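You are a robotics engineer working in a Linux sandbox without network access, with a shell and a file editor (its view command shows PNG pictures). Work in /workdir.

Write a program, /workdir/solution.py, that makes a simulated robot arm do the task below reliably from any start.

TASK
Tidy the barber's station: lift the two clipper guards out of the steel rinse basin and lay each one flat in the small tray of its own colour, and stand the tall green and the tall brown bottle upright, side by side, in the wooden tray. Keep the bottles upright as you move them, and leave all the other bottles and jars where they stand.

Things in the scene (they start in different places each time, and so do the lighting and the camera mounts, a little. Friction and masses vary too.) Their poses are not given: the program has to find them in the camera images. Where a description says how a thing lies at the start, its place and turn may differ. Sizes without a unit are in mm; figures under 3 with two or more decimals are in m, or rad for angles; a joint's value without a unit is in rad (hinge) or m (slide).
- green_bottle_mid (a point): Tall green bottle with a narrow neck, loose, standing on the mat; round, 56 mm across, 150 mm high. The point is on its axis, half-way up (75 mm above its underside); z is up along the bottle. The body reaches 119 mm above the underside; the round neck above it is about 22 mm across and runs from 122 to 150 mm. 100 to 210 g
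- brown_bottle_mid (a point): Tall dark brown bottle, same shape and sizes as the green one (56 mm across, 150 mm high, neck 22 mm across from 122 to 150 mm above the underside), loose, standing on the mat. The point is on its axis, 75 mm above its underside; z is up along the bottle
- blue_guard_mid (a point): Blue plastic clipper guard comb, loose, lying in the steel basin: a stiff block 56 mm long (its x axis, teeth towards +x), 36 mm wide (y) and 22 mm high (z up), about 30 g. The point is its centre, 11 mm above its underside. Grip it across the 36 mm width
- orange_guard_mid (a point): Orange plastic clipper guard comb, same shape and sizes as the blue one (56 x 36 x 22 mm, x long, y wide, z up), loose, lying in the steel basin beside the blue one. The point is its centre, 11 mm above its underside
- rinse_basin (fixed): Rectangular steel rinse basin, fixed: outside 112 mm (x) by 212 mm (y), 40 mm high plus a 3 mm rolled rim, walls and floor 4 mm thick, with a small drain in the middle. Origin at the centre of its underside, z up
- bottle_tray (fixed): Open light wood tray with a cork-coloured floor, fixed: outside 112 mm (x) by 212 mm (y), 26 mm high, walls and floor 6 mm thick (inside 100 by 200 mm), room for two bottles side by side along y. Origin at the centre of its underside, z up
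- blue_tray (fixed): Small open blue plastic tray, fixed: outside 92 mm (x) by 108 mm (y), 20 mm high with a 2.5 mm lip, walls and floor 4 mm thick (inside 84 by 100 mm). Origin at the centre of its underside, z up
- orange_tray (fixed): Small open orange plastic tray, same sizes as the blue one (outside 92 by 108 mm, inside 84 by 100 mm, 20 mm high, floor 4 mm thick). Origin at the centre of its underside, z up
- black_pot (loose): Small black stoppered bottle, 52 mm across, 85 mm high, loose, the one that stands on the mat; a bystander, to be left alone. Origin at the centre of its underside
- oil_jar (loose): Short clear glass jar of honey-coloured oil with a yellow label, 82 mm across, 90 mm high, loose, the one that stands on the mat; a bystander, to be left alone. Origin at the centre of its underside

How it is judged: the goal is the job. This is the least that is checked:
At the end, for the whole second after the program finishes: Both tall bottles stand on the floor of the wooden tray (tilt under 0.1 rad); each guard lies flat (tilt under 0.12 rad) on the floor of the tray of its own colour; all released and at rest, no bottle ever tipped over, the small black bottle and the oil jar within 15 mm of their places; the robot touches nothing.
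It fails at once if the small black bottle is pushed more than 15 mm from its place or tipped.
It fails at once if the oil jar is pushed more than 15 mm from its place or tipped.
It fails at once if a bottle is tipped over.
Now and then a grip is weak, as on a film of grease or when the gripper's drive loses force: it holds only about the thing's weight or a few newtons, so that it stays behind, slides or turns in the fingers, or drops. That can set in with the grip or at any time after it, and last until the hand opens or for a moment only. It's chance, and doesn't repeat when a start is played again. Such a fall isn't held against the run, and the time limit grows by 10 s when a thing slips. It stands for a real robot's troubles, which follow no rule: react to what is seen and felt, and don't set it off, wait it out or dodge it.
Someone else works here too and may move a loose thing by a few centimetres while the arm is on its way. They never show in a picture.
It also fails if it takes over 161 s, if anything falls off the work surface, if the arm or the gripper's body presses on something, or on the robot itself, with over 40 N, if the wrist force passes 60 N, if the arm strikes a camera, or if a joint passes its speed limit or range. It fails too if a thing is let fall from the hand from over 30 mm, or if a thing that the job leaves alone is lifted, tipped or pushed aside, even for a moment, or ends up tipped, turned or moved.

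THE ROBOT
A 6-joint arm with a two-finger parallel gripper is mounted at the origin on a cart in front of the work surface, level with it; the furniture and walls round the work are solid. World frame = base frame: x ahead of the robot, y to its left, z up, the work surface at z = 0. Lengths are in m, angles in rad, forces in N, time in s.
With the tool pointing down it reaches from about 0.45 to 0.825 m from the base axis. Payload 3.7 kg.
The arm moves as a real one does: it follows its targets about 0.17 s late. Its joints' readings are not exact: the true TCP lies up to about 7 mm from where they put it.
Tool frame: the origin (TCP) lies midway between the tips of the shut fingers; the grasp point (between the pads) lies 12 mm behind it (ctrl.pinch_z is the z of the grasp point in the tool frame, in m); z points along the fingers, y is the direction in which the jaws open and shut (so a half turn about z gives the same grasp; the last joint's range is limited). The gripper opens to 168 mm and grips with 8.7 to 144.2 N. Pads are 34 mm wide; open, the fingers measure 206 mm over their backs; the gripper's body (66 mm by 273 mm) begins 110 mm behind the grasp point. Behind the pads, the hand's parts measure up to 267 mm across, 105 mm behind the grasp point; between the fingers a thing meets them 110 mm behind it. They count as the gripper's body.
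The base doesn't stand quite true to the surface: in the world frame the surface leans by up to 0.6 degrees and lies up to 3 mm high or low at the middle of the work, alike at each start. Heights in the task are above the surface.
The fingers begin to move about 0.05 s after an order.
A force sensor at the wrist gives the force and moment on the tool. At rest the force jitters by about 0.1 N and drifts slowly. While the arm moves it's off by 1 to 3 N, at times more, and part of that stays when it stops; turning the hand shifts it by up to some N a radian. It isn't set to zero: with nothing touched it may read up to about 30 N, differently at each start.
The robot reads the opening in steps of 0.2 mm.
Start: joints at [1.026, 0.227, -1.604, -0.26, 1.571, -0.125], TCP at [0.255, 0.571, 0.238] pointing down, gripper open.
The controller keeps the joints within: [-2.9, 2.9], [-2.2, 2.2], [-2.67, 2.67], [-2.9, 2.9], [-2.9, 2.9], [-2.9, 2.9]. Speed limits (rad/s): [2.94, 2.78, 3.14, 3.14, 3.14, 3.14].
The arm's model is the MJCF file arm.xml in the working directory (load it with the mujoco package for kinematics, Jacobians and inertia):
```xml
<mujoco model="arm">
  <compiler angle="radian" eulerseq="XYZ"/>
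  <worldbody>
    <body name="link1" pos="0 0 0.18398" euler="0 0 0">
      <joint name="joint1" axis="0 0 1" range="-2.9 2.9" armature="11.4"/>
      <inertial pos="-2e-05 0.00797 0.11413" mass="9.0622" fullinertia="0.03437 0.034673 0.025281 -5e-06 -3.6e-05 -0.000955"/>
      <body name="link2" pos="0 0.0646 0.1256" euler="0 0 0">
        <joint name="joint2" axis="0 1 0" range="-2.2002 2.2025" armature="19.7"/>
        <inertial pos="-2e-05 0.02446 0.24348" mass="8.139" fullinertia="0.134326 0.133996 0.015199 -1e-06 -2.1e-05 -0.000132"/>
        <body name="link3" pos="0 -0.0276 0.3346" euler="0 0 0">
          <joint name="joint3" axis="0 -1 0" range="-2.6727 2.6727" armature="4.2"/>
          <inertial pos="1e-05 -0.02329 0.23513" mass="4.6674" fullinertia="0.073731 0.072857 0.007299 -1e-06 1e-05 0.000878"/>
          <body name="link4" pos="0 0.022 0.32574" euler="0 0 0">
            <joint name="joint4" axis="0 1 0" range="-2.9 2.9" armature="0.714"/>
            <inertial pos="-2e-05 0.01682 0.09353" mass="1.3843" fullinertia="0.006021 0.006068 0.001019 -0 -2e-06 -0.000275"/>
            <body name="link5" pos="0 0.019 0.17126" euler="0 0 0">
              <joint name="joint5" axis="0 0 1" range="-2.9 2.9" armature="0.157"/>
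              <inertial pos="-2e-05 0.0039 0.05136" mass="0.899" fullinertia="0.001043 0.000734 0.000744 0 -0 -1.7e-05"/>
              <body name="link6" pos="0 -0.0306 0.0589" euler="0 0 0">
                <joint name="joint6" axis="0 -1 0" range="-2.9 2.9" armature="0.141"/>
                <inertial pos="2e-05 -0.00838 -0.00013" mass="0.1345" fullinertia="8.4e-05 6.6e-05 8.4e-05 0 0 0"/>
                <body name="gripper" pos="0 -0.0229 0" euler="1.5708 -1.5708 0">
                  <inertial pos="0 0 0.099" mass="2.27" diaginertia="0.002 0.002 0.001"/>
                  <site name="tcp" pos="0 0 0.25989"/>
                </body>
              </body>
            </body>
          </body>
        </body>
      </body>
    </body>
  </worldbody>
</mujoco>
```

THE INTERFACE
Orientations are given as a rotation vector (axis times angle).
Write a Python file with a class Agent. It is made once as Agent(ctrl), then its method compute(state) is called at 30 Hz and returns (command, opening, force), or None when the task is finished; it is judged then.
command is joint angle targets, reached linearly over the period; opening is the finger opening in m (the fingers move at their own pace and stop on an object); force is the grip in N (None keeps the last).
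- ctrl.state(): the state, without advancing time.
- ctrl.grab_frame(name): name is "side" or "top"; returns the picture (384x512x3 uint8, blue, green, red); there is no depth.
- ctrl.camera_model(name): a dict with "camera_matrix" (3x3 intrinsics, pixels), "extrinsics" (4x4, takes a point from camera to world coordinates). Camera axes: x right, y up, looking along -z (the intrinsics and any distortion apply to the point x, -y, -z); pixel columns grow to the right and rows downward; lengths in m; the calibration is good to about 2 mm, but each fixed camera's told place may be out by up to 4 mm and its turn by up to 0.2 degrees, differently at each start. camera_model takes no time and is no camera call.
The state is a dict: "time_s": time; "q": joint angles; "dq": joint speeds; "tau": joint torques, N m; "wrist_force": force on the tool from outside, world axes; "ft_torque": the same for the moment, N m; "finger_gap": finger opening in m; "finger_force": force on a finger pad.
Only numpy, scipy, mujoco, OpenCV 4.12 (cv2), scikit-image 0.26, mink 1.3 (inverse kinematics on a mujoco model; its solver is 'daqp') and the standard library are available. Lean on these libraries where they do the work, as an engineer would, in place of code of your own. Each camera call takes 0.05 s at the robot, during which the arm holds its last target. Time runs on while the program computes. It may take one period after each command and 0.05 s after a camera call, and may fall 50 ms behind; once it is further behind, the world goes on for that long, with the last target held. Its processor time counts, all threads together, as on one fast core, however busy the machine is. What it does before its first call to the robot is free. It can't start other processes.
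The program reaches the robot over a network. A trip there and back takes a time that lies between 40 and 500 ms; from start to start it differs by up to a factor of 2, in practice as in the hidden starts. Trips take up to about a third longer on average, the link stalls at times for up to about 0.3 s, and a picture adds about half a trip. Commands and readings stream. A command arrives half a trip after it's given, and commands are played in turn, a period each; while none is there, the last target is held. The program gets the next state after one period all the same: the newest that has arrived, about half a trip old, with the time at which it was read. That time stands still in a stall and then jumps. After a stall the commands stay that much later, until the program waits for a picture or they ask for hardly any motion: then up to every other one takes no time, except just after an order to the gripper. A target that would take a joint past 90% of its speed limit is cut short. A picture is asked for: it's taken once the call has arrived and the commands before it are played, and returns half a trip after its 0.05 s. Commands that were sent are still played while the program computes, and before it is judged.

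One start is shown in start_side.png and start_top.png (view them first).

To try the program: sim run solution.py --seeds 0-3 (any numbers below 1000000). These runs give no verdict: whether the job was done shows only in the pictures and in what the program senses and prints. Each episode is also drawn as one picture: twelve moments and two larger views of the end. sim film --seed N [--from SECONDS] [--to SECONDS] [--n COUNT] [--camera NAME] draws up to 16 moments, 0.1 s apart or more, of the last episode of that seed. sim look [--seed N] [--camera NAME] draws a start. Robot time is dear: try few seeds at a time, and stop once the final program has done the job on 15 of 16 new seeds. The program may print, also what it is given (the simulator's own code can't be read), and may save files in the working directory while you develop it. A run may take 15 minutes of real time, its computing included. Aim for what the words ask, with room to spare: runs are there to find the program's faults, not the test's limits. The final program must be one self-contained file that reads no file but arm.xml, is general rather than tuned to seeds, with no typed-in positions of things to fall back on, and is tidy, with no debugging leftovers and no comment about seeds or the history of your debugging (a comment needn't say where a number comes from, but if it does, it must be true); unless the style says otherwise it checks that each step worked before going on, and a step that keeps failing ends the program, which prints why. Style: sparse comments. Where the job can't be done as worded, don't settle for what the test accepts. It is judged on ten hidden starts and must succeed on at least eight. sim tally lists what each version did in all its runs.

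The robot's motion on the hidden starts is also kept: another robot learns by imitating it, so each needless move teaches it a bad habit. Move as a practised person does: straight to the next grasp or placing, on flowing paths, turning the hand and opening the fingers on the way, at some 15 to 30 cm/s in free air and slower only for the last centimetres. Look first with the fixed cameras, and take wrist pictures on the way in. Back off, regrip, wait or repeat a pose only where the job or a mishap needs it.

View /workdir/start_side.png

View /workdir/start_top.png

```bash
cd /workdir; ls -la; cat arm.xml | head -5; sim --help; nproc; python -V
```

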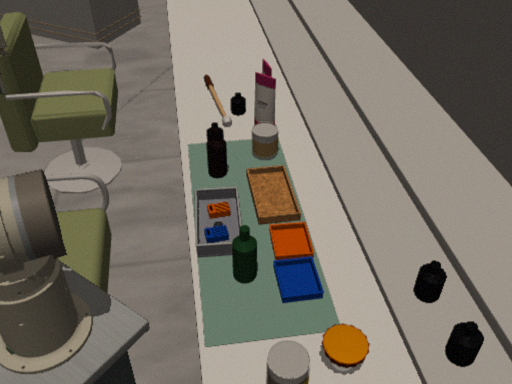

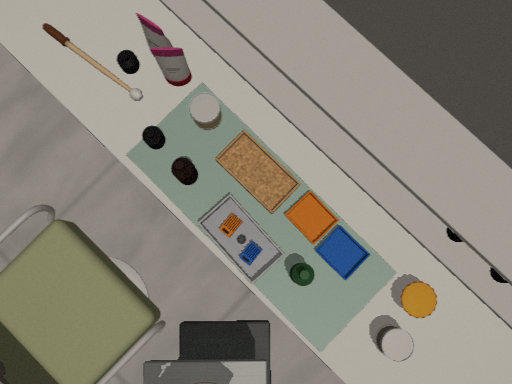

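```text
total 616
drwxr-xr-x  3 agent agent   4096 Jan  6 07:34 .
drwxr-xr-x 23 root  root    4096 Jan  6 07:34 ..
-rw-r--r--  1 agent agent   2089 Jan  1  1970 arm.xml
drwxr-xr-x  2 agent agent   4096 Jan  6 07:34 pics
-rw-r--r--  1 agent agent 323565 Jan  1  1970 start_side.png
-rw-r--r--  1 agent agent 288118 Jan  1  1970 start_top.png
<mujoco model="arm">
  <compiler angle="radian" eulerseq="XYZ"/>
  <worldbody>
    <body name="link1" pos="0 0 0.18398" euler="0 0 0">
      <joint name="joint1" axis="0 0 1" range="-2.9 2.9" armature="11.4"/>
usage: sim [-h] {run,look,film,tally} ...

positional arguments:
  {run,look,film,tally}

options:
  -h, --help            show this help message and exit
4
Python 3.13.15
```

```bash
cd /workdir; sim run --help; sim look --help; sim film --help; sim tally; ls pics
cat > probe.py <<'E'
import numpy as np, cv2, pickle, time, os
class Agent:
    def __init__(s, ctrl):
        s.c=ctrl
        d={}
        d['state']=ctrl.state()
        for n in('side','top'):
            d[n]=ctrl.grab_frame(n); d[n+'_m']=ctrl.camera_model(n); print(n,d[n+'_m'], ctrl.state()['time_s'])
        print(d['state'], ctrl.pinch_z, [a for a in dir(ctrl) if not a.startswith('_')])
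        os.makedirs('data',exist_ok=True)
        k=len(os.listdir('data'))
        pickle.dump(d,open(f'data/p{k}.pkl','wb'))
    def compute(s,st): return None
E
sim run probe.py --seeds 0-0
```

```text
usage: sim run [-h] [--seeds SEEDS] [--film] program

positional arguments:
  program

options:
  -h, --help     show this help message and exit
  --seeds SEEDS
  --film
usage: sim look [-h] [--seed SEED] [--camera CAMERA]

options:
  -h, --help       show this help message and exit
  --seed SEED
  --camera CAMERA
usage: sim film [-h] [--seed SEED] [--from START] [--to STOP] [--n N]
                [--camera CAMERA]

options:
  -h, --help       show this help message and exit
  --seed SEED
  --from START
  --to STOP
  --n N
  --camera CAMERA
no runs yet
seed 0: ran (1.97 s)
  peaks (forces smoothed over 0.04 s; joint_speed as a share of its limit): {'wrist_N': 0.03, 'joint_speed': 0.0}
  printed:
    side {'camera_matrix': array([[510.82521424,   0.        , 253.70544305],
           [  0.        , 510.82521424, 185.81050683],
           [  0.        ,   0.        ,   1.        ]]), 'extrinsics': array([[ 0.5359808 ,  0.55387543, -0.63713938, -0.264532  ],
           [-0.84380501,  0.32751619, -0.4251191 , -0.72135737],
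           [-0.02678956,  0.76547708,  0.64290526,  0.92143233],
           [ 0.        ,  0.        ,  0.        ,  1.        ]])} 0.2333
    top {'camera_matrix': array([[520.13798047,   0.        , 256.81878703],
           [  0.        , 520.13798047, 192.56321433],
           [  0.        ,   0.        ,   1.        ]]), 'extrinsics': array([[ 0.00405064,  0.99156408, -0.12955412,  0.42033698],
           [-0.99997703,  0.00331235, -0.0059137 , -0.14068555],
           [-0.00543468,  0.1295751 ,  0.99155472,  1.3781611 ],
           [ 0.        ,  0.        ,  0.        ,  1.        ]])} 0.5833
    {'time_s': 0.0, 'q': array([ 1.02590249,  0.22662852, -1.60423277, -0.25952082,  1.57080546,
           -0.12510564]), 'dq': array([ 7.75421576e-04, -4.19698285e-04, -1.52870305e-03, -3.02837316e-04,
           -1.24108701e-03, -7.96132189e-05]), 'tau': array([-3.60352820e-01, -4.99867606e+01,  3.70641099e+01, -8.81469042e+00,
           -2.59203411e-02,  5.45100145e-03]), 'wrist_force': array([  8.57441693,  16.57514884, -27.76944114]), 'ft_torque': array([ 0.38710517, -0.49862976, -0.1772519 ]), 'finger_force': 0.0, 'finger_gap': 0.168103} -0.0115 ['Unreachable', 'camera_model', 'grab_frame', 'pinch_z', 'state']
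1 run
```

```bash
cd /workdir; ls -la pics; for s in 1 2 3; do sim look --seed $s; done; ls -la pics
```

```text
total 8
drwxr-xr-x 2 agent agent 4096 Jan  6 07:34 .
drwxr-xr-x 4 agent agent 4096 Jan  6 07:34 ..
picture: /workdir/pics/look_1.png
picture: /workdir/pics/look_2.png
picture: /workdir/pics/look_3.png
total 964
drwxr-xr-x 2 agent agent   4096 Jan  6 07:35 .
drwxr-xr-x 4 agent agent   4096 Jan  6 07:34 ..
-rw-r--r-- 1 agent agent 324900 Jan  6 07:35 look_1.png
-rw-r--r-- 1 agent agent 323889 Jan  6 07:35 look_2.png
-rw-r--r-- 1 agent agent 322269 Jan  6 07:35 look_3.png
```

View /workdir/pics/look_1.png

```bash
cd /workdir; sim look --seed 1 --camera top; ls pics; python -c "
import cv2;print(cv2.imread('pics/look_1.png').shape)"
```

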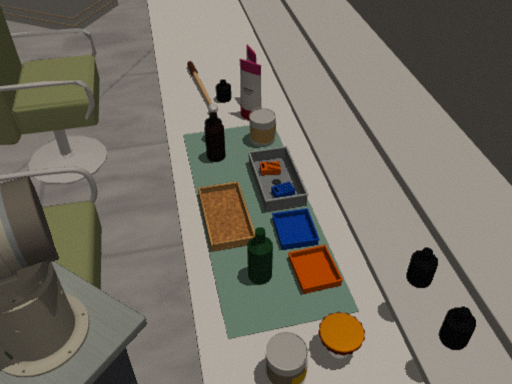

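```text
picture: /workdir/pics/look_4.png
look_1.png
look_2.png
look_3.png
look_4.png
(384, 512, 3)
```

```bash
cd /workdir; sed -i 's/; print(n,d.*$//; /print(d/d' probe.py; sed -i 's/k=len(os.listdir(.data.))/k=int(time.time()*1000)/' probe.py; for s in 1 2 3 4 5 6 7 8 9 10 11; do sim run probe.py --seeds $s >/dev/null; f=$(ls -t data/p*.pkl | head -1); mv $f data/s$s.pkl; done; mv data/p0.pkl data/s0.pkl; ls data
python -c "
import cv2,pickle,numpy as np
D=[pickle.load(open(f'data/s{i}.pkl','rb')) for i in range(12)]
for n in('top','side'):
  cv2.imwrite(n+'_all.png',np.vstack([np.hstack([d[n] for d in D[i:i+4]]) for i in (0,4,8)]))
for d in D: print(d['top_m']['extrinsics'][:3,3],d['side_m']['extrinsics'][:3,3],d['top_m']['camera_matrix'][0,0],d['state']['q'].round(3))
"
```

View /workdir/top_all.png

View /workdir/side_all.png

```text
s0.pkl
s1.pkl
s10.pkl
s11.pkl
s2.pkl
s3.pkl
s4.pkl
s5.pkl
s6.pkl
s7.pkl
s8.pkl
s9.pkl
[ 0.42033698 -0.14068555  1.3781611 ] [-0.264532   -0.72135737  0.92143233] 520.1379804705076 [ 1.026  0.227 -1.604 -0.26   1.571 -0.125]
[ 0.4225689  -0.15210878  1.37516504] [-0.24686647 -0.71633173  0.94432663] 520.1379804705076 [ 1.026  0.227 -1.604 -0.26   1.571 -0.125]
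[ 0.40724916 -0.15887901  1.40184232] [-0.24237286 -0.72257626  0.93898511] 520.1379804705076 [ 1.026  0.227 -1.604 -0.26   1.571 -0.125]
[ 0.42270363 -0.15939393  1.39708331] [-0.26478831 -0.72589875  0.93544288] 520.1379804705076 [ 1.026  0.227 -1.604 -0.26   1.571 -0.125]
[ 0.42433343 -0.15359242  1.37261484] [-0.25775362 -0.71437687  0.94491376] 520.1379804705076 [ 1.026  0.227 -1.604 -0.26   1.571 -0.125]
[ 0.3983031  -0.15326923  1.40219709] [-0.23490311 -0.72621362  0.92894889] 520.1379804705076 [ 1.026  0.227 -1.604 -0.26   1.571 -0.125]
[ 0.40696371 -0.17248735  1.40146632] [-0.26072636 -0.72846621  0.94400077] 520.1379804705076 [ 1.026  0.227 -1.604 -0.26   1.571 -0.125]
[ 0.42436886 -0.14209762  1.37143321] [-0.26228546 -0.74143381  0.9143032 ] 520.1379804705076 [ 1.026  0.227 -1.604 -0.26   1.571 -0.125]
[ 0.39715787 -0.1457853   1.39215326] [-0.23538309 -0.71226769  0.93692   ] 520.1379804705076 [ 1.026  0.227 -1.604 -0.26   1.571 -0.125]
[ 0.39461381 -0.15914482  1.39814845] [-0.24533994 -0.74179061  0.92874762] 520.1379804705076 [ 1.026  0.227 -1.604 -0.26   1.571 -0.125]
[ 0.41078158 -0.15582238  1.40516747] [-0.24976865 -0.70281705  0.9200062 ] 520.1379804705076 [ 1.026  0.227 -1.604 -0.26   1.571 -0.125]
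[ 0.40013114 -0.15448065  1.37239498] [-0.25996015 -0.72387873  0.9242527 ] 520.1379804705076 [ 1.026  0.227 -1.604 -0.26   1.571 -0.125]
```

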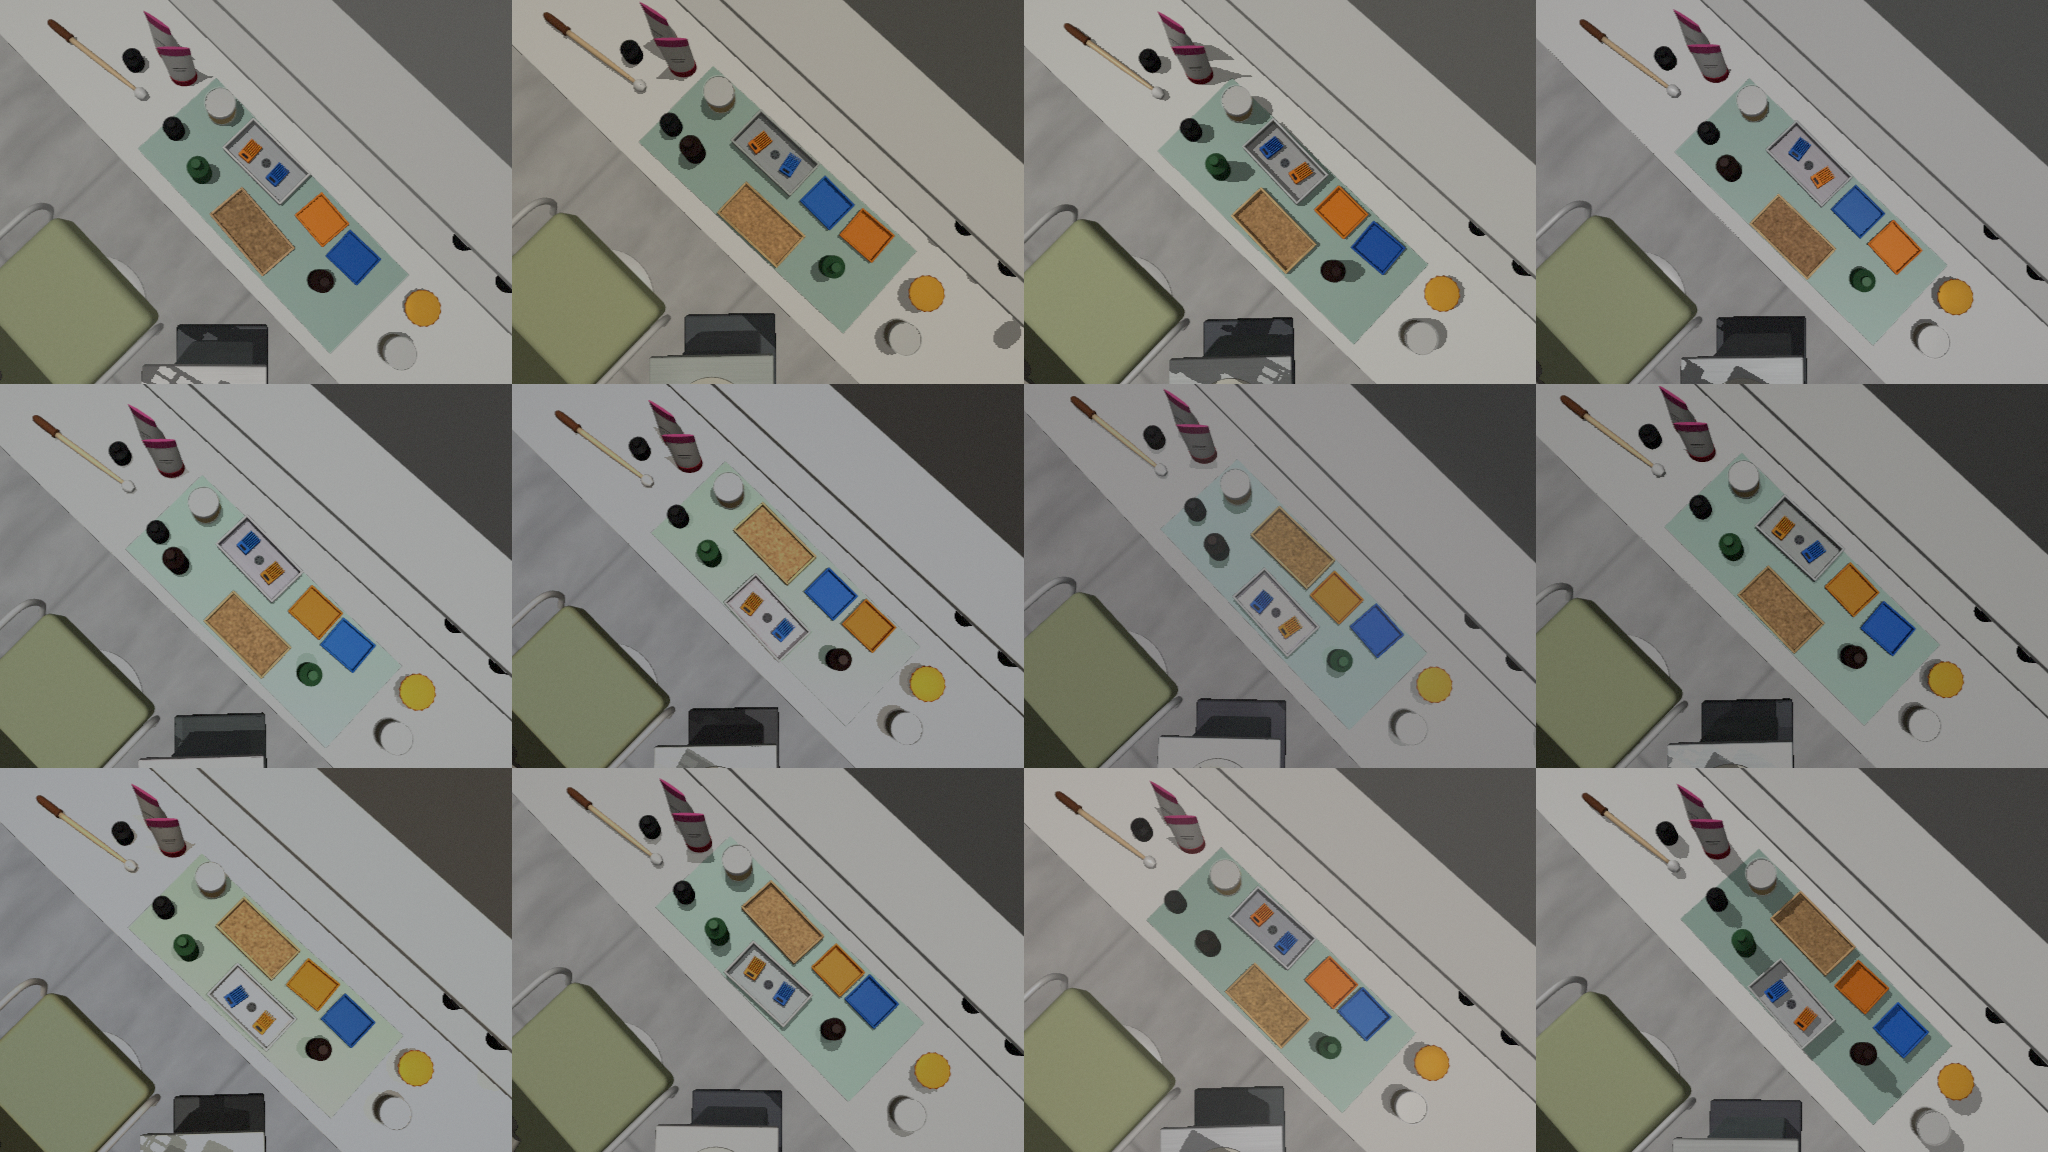

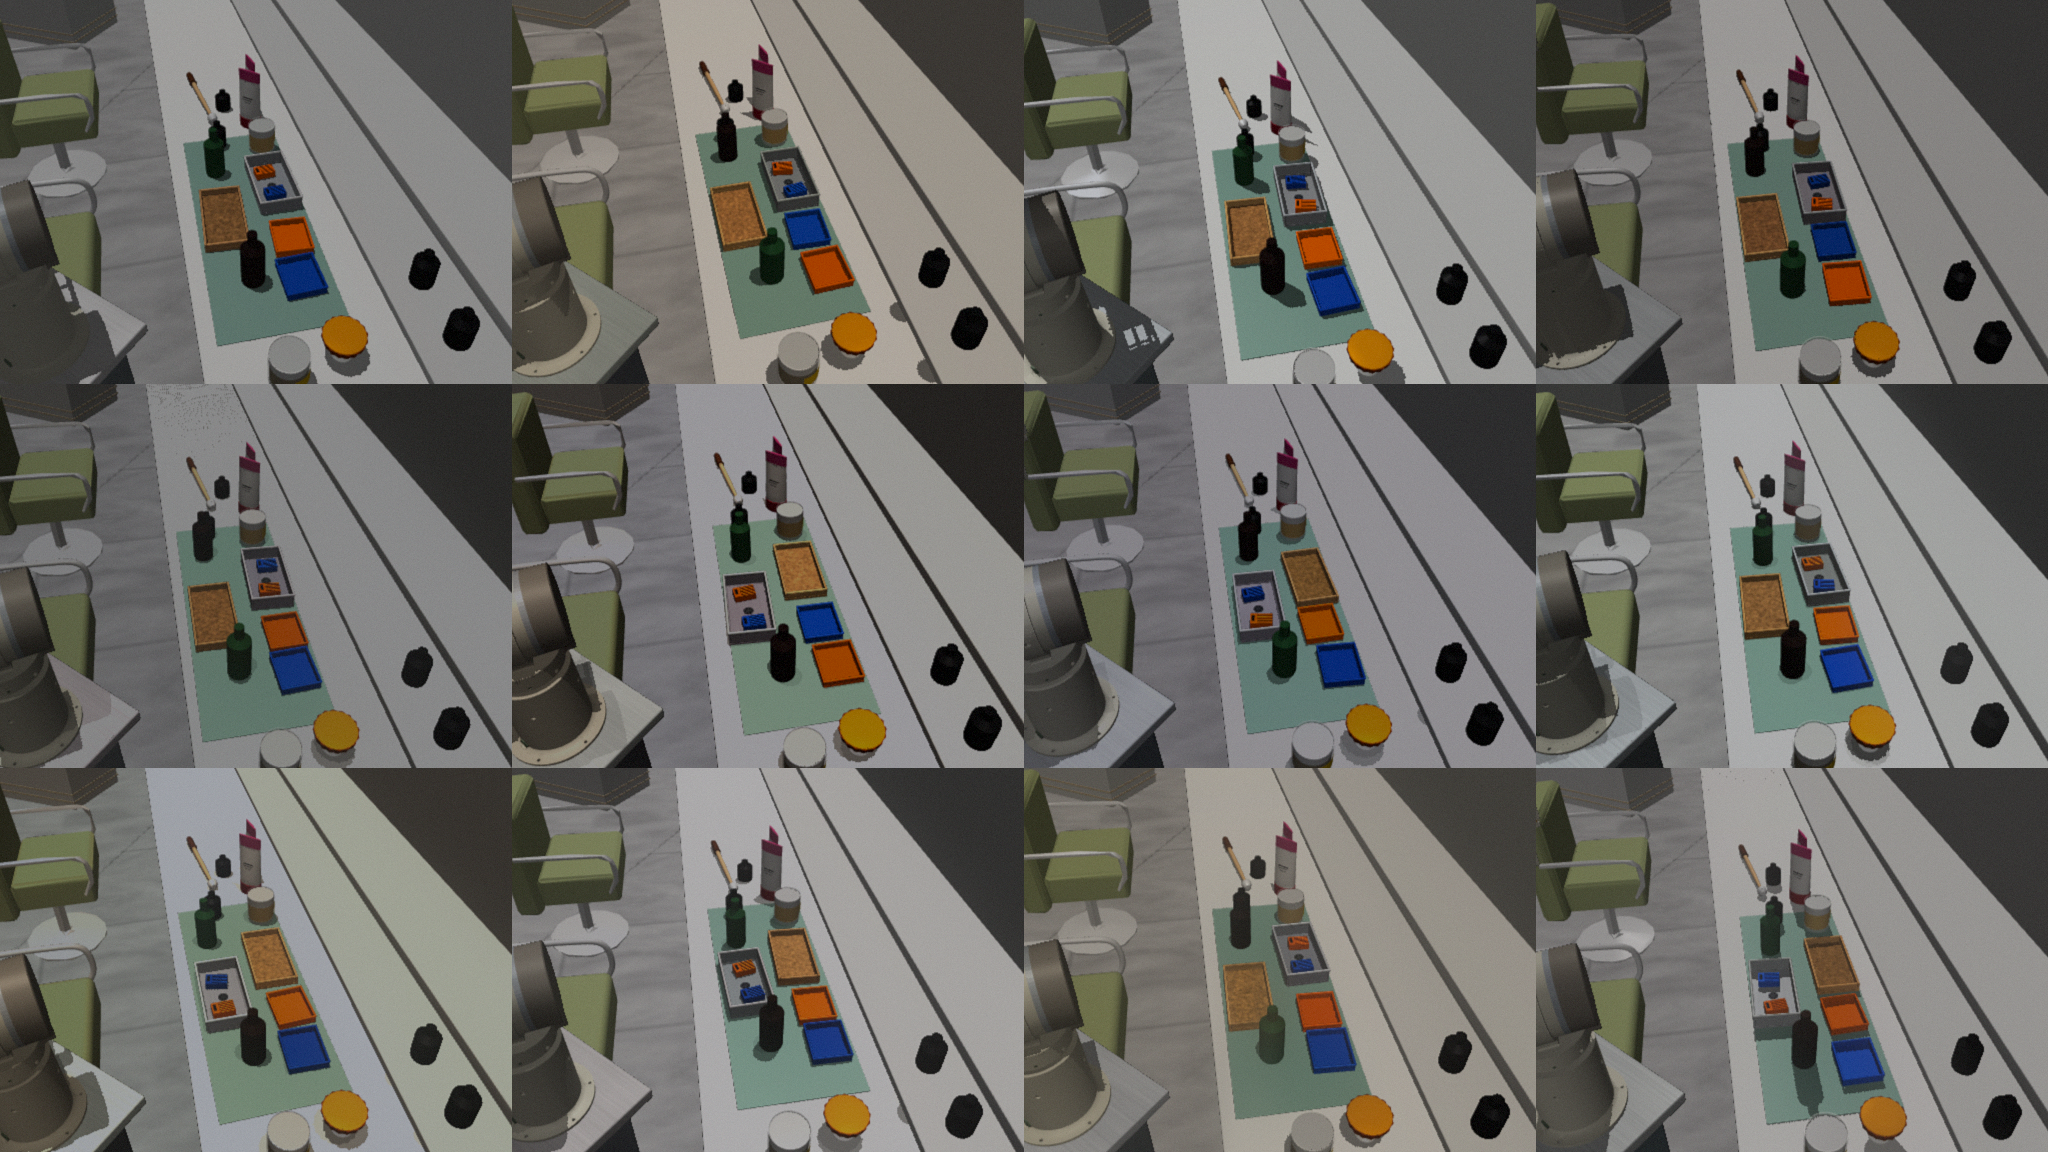

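```bash
cd /workdir; cat > viz.py <<'E'
import cv2,pickle,numpy as np
def load(i): return pickle.load(open(f'data/s{i}.pkl','rb'))
def proj(m,P):
    T=np.linalg.inv(m['extrinsics']);c=(P@T[:3,:3].T+T[:3,3])*[1,-1,-1];u=c@m['camera_matrix'].T;return u[...,:2]/u[...,2:]
def rect(d,n,z=0):
    xs=np.arange(1.0,0.05,-.001);ys=np.arange(.45,-.65,-.001)
    X,Y=np.meshgrid(xs,ys,indexing='ij');u=proj(d[n+'_m'],np.stack([X,Y,X*0+z],-1)).astype('f4')
    im=cv2.remap(d[n],u[...,0],u[...,1],cv2.INTER_CUBIC)
    for k in range(0,1100,100): cv2.line(im,(0,k),(1100,k),(0,0,0),1);cv2.line(im,(k+50,0),(k+50,1100),(0,0,0),1);cv2.putText(im,'%.1f'%(1-k/1000),(0,k),0,.5,(0,0,255));cv2.putText(im,'%.1f'%(.4-k/1000),(k+50,15),0,.5,(0,0,255))
    return im
if __name__=='__main__':
    cv2.imwrite('a.png',np.hstack([rect(load(0),'top'),rect(load(0),'side')]))
    cv2.imwrite('b.png',np.vstack([np.hstack([cv2.resize(load(i)['top'][70:320,130:400],None,fx=3.5,fy=3.5,interpolation=cv2.INTER_CUBIC) for i in r]) for r in((2,6),(10,11))]))
    cv2.imwrite('c.png',np.vstack([np.hstack([cv2.resize(load(i)['side'][90:330,140:380],None,fx=3.5,fy=3.5,interpolation=cv2.INTER_CUBIC) for i in r]) for r in((2,6),(10,11))]))
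E
python viz.py
```

View /workdir/a.png

View /workdir/b.png

View /workdir/c.png

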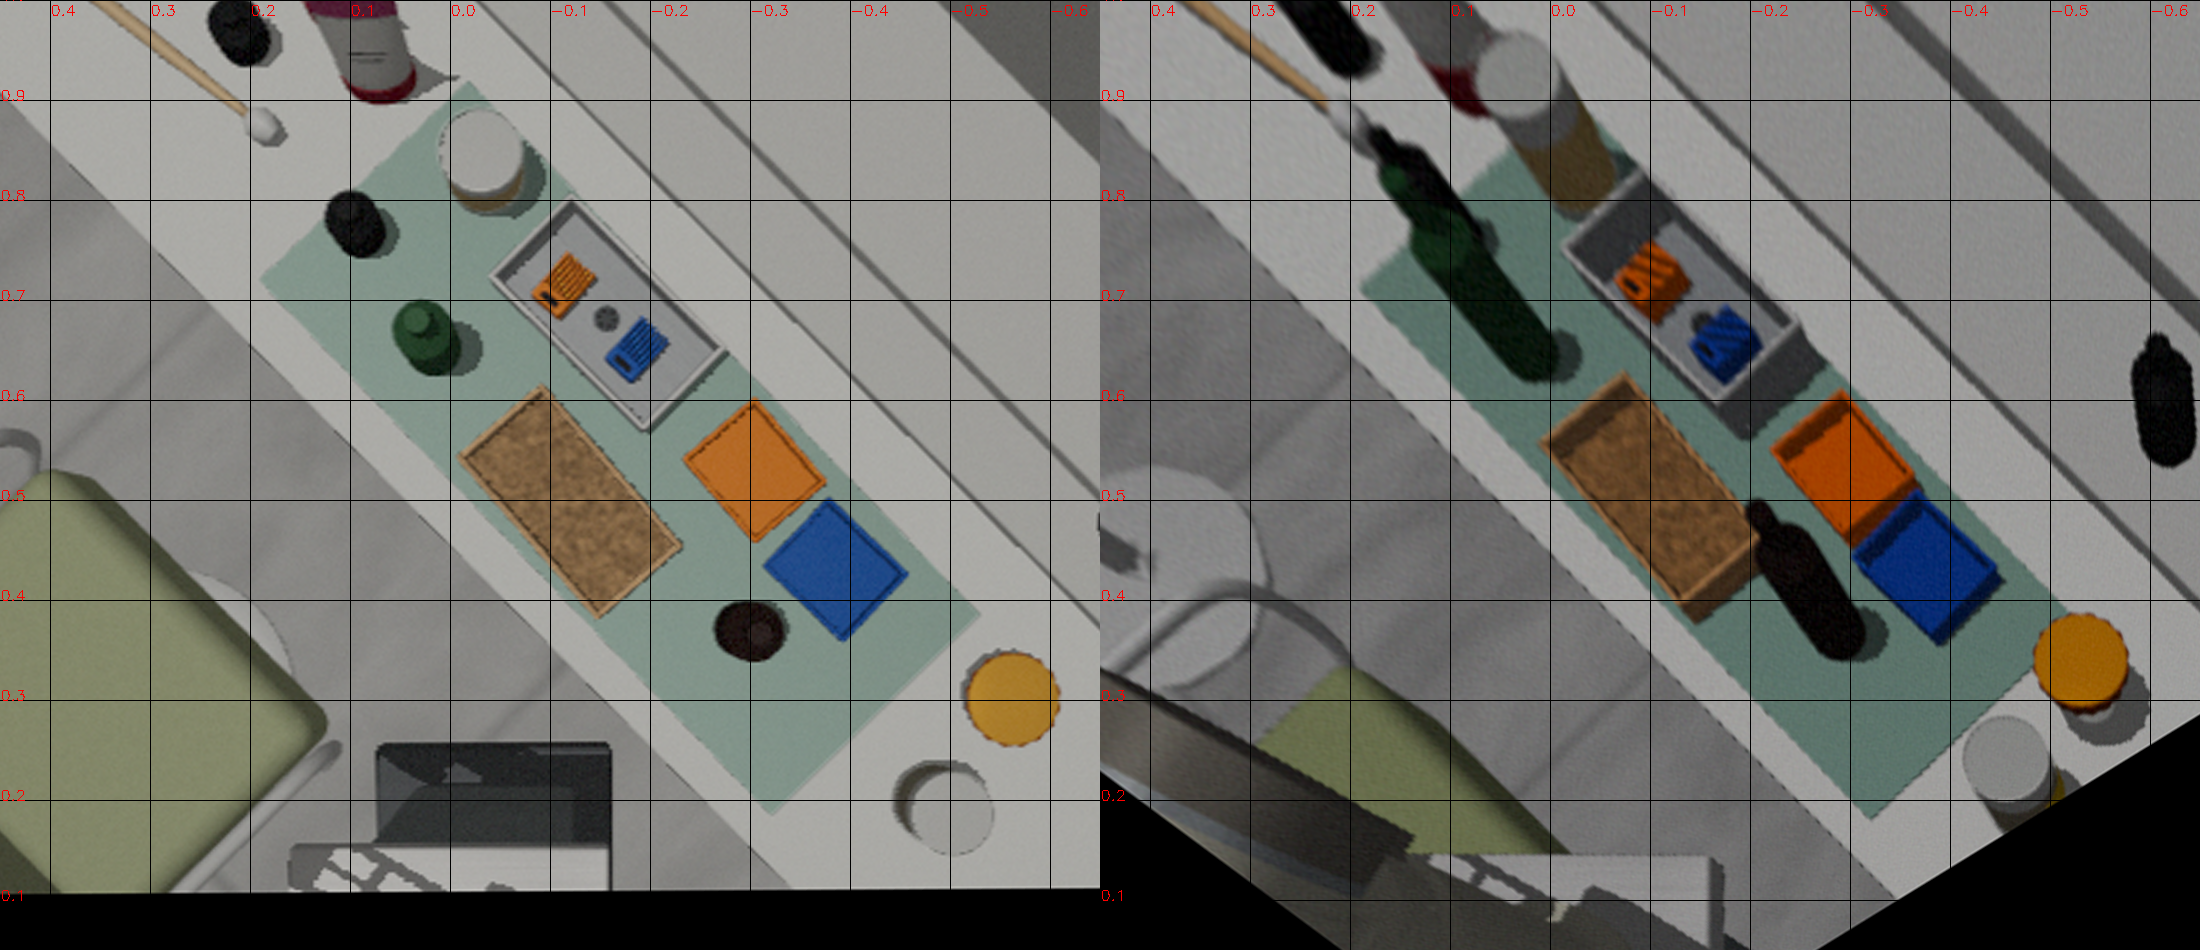

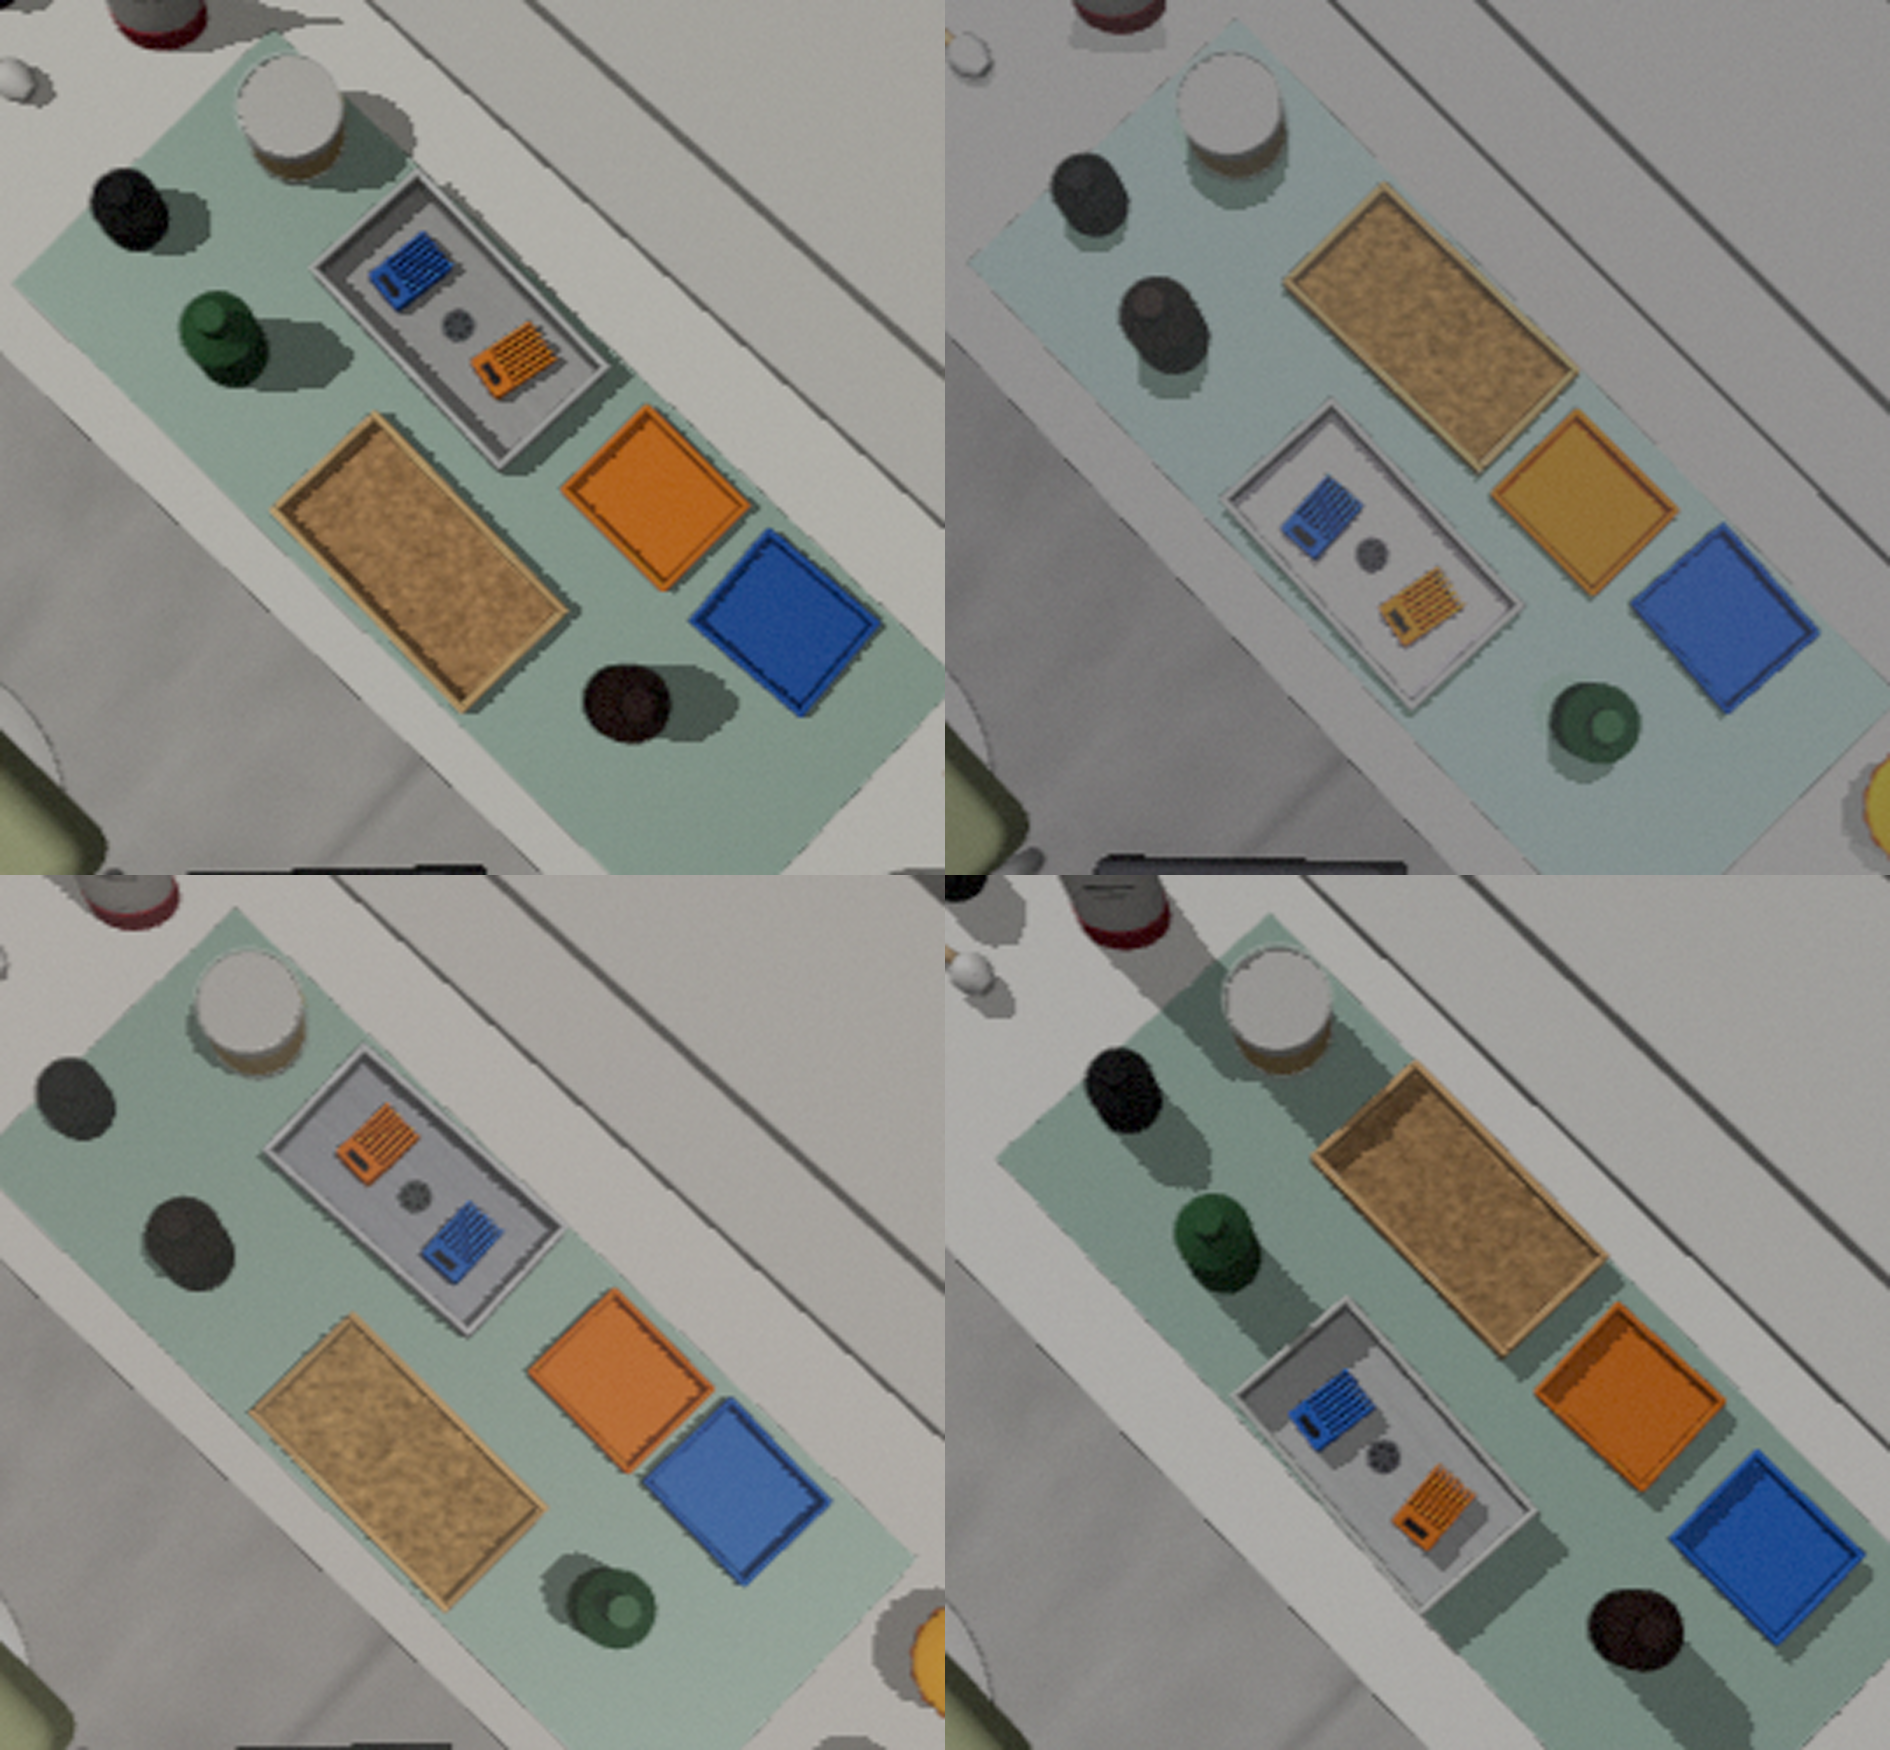

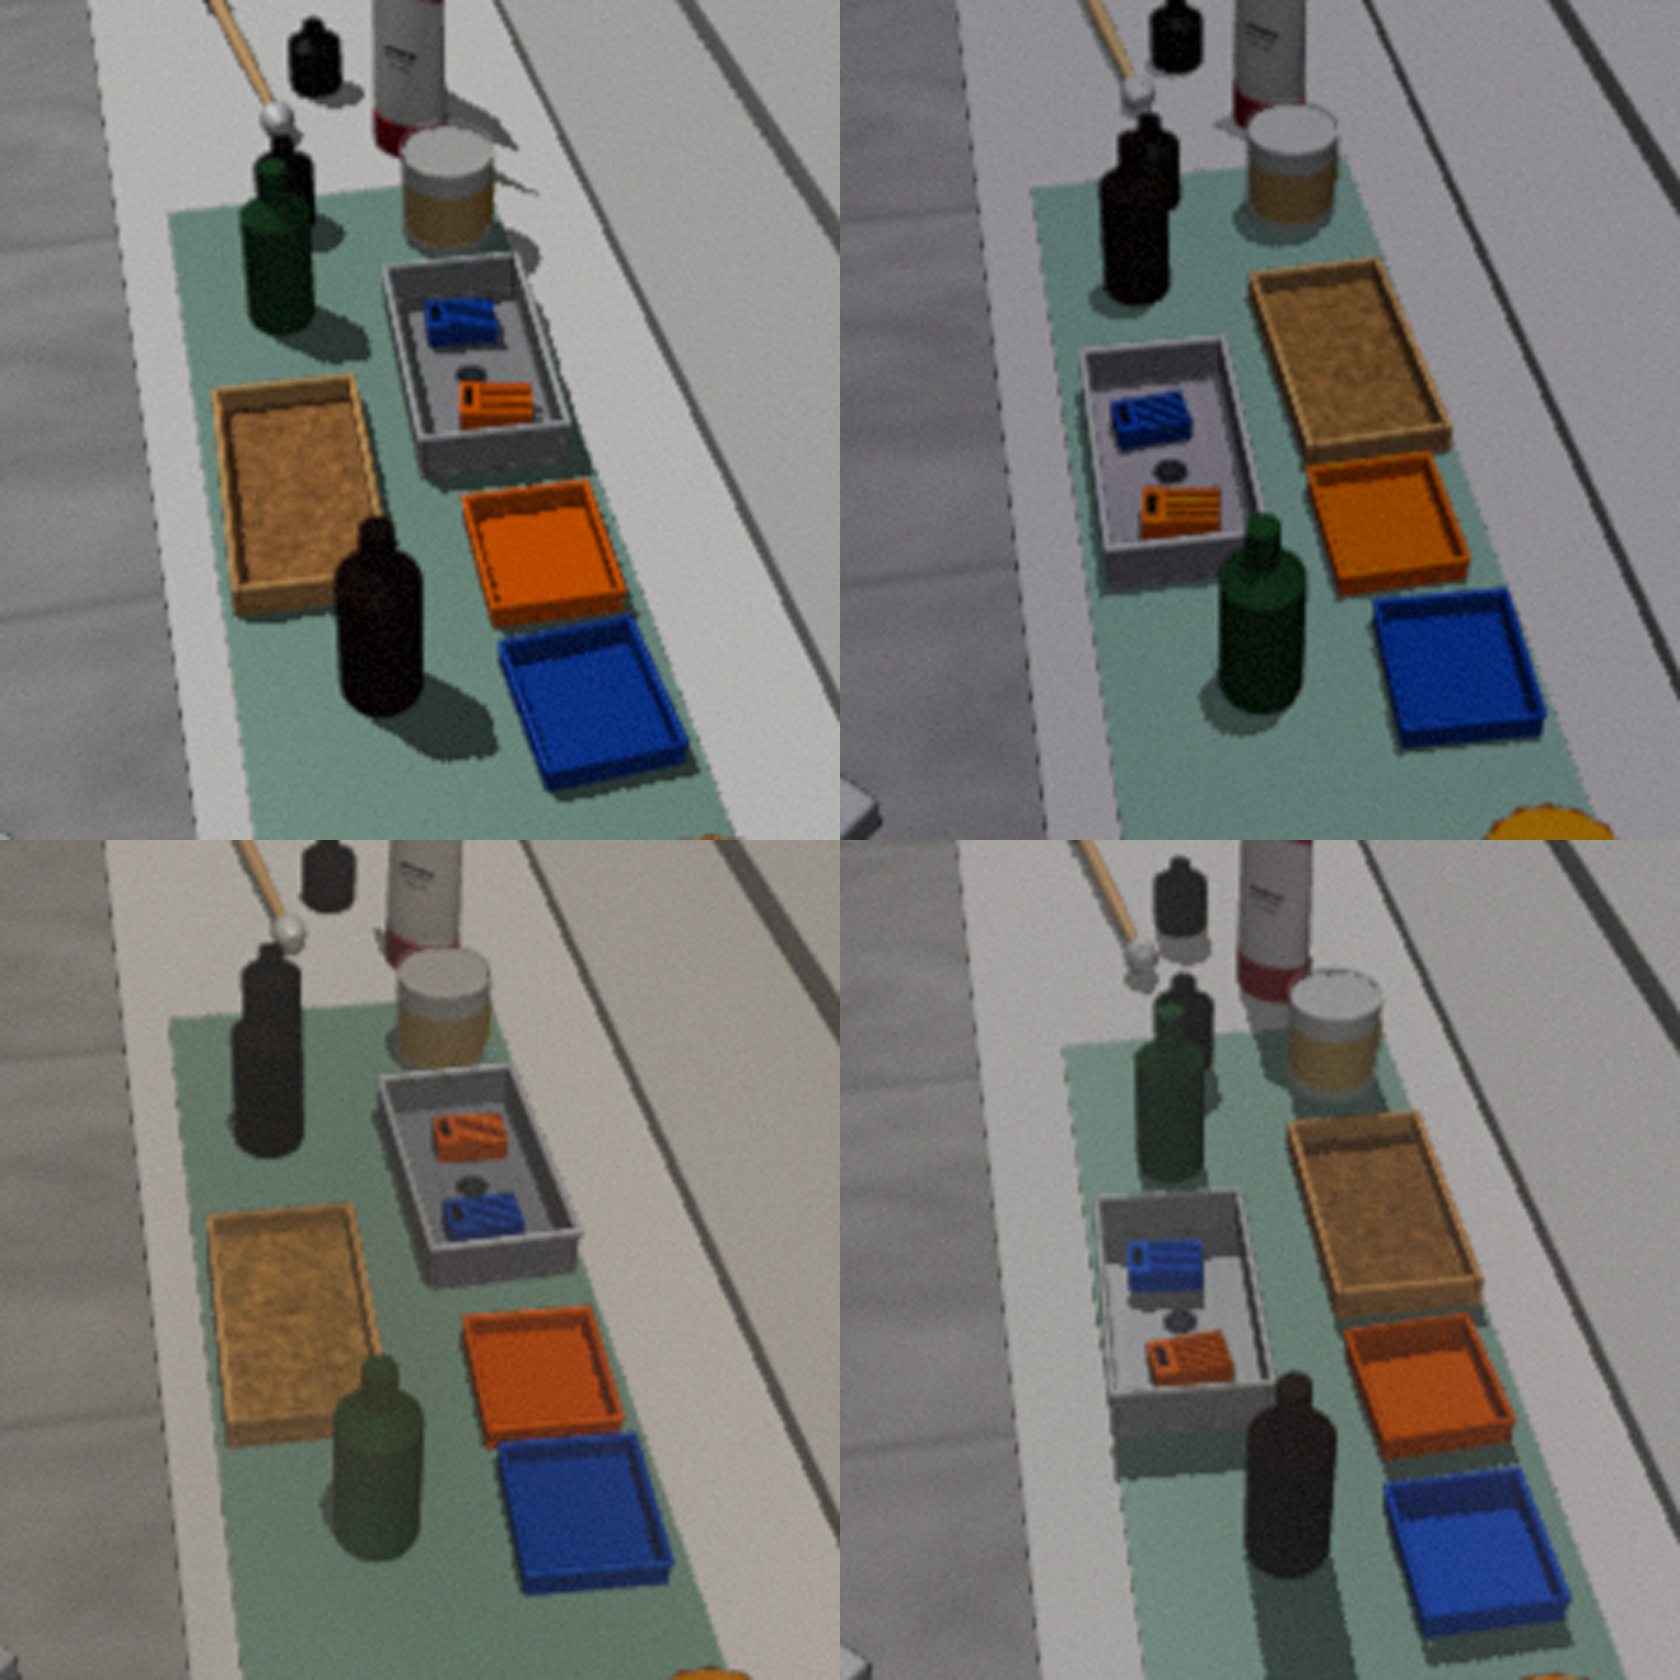

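```bash
cd /workdir; cat > shelf.py <<'E'
from viz import *
import matplotlib
E
python -c "import matplotlib" ; cat > shelf.py <<'E'
from viz import *
# cross-section: average image colour along counter direction as a function of (u,z)
d=load(0)
def ray(m,px):
    K=m['camera_matrix'];E=m['extrinsics'];v=np.linalg.solve(K,[*px,1])*[1,-1,-1];return E[:3,3],E[:3,:3]@v
for i in (0,2,5):
  d=load(i);out={}
  for n in('top','side'):
    g=cv2.cvtColor(d[n],cv2.COLOR_BGR2GRAY)
    L=cv2.createLineSegmentDetector().detect(g)[0][:,0]
    L=L[np.hypot(L[:,0]-L[:,2],L[:,1]-L[:,3])>100]
    res=[]
    for l in L:
        o,a=ray(d[n+'_m'],l[:2]);o,b=ray(d[n+'_m'],l[2:])
        A=o-a*o[2]/a[2];B=o-b*o[2]/b[2];ang=np.degrees(np.arctan2(*(B-A)[1::-1]))%180
        if abs(ang-45)<5: res.append((round((A[0]-A[1]+B[0]-B[1])/2/2**.5,3),round(ang,1)))
    print(i,n,'cam u,z',round((o[0]-o[1])/2**.5,3),round(o[2],3),[(float(a),float(b)) for a,b in sorted(res)])
for a,b in (((461,241),(425,270)),):
  d=load(0);o1,v1=ray(d['top_m'],a);o2,v2=ray(d['side_m'],b);t=np.linalg.lstsq(np.c_[v1,-v2],o2-o1,rcond=None)[0];print(o1+v1*t[0],o2+v2*t[1])
E
python shelf.py
```

```text
0 top cam u,z 0.397 1.378 [(0.094, 45.0), (0.116, 44.8), (0.323, 44.9), (0.36, 43.7), (0.368, 43.7), (0.651, 43.7), (0.721, 44.8), (0.729, 44.8), (0.812, 44.8), (0.822, 44.8), (1.05, 44.8)]
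0 side cam u,z 0.323 0.921 [(0.317, 45.0), (0.363, 43.9), (0.732, 45.1), (0.745, 44.9), (0.93, 45.0), (0.954, 45.0), (1.232, 45.0)]
2 top cam u,z 0.4 1.402 [(0.088, 45.2), (0.115, 45.1), (0.322, 45.0), (0.362, 43.7), (0.721, 44.9), (0.729, 44.9), (0.808, 44.9), (0.818, 44.9), (1.045, 44.9)]
2 side cam u,z 0.34 0.939 [(0.318, 45.1), (0.358, 44.2), (0.733, 45.1), (0.745, 44.9), (0.922, 44.9), (0.942, 44.9), (1.221, 44.8)]
5 top cam u,z 0.39 1.402 [(0.092, 45.0), (0.112, 44.9), (0.321, 44.9), (0.718, 44.9), (0.726, 44.8), (0.807, 44.9), (0.817, 44.9), (1.043, 44.9)]
5 side cam u,z 0.347 0.929 [(0.735, 45.1), (0.746, 44.9), (0.924, 45.0), (0.944, 45.0), (1.225, 44.9)]
[ 0.46865127 -0.62242096  0.12600218] [ 0.47377761 -0.63162224  0.12973993]
Traceback (most recent call last):
  File "<string>", line 1, in <module>
    import matplotlib
ModuleNotFoundError: No module named 'matplotlib'
```

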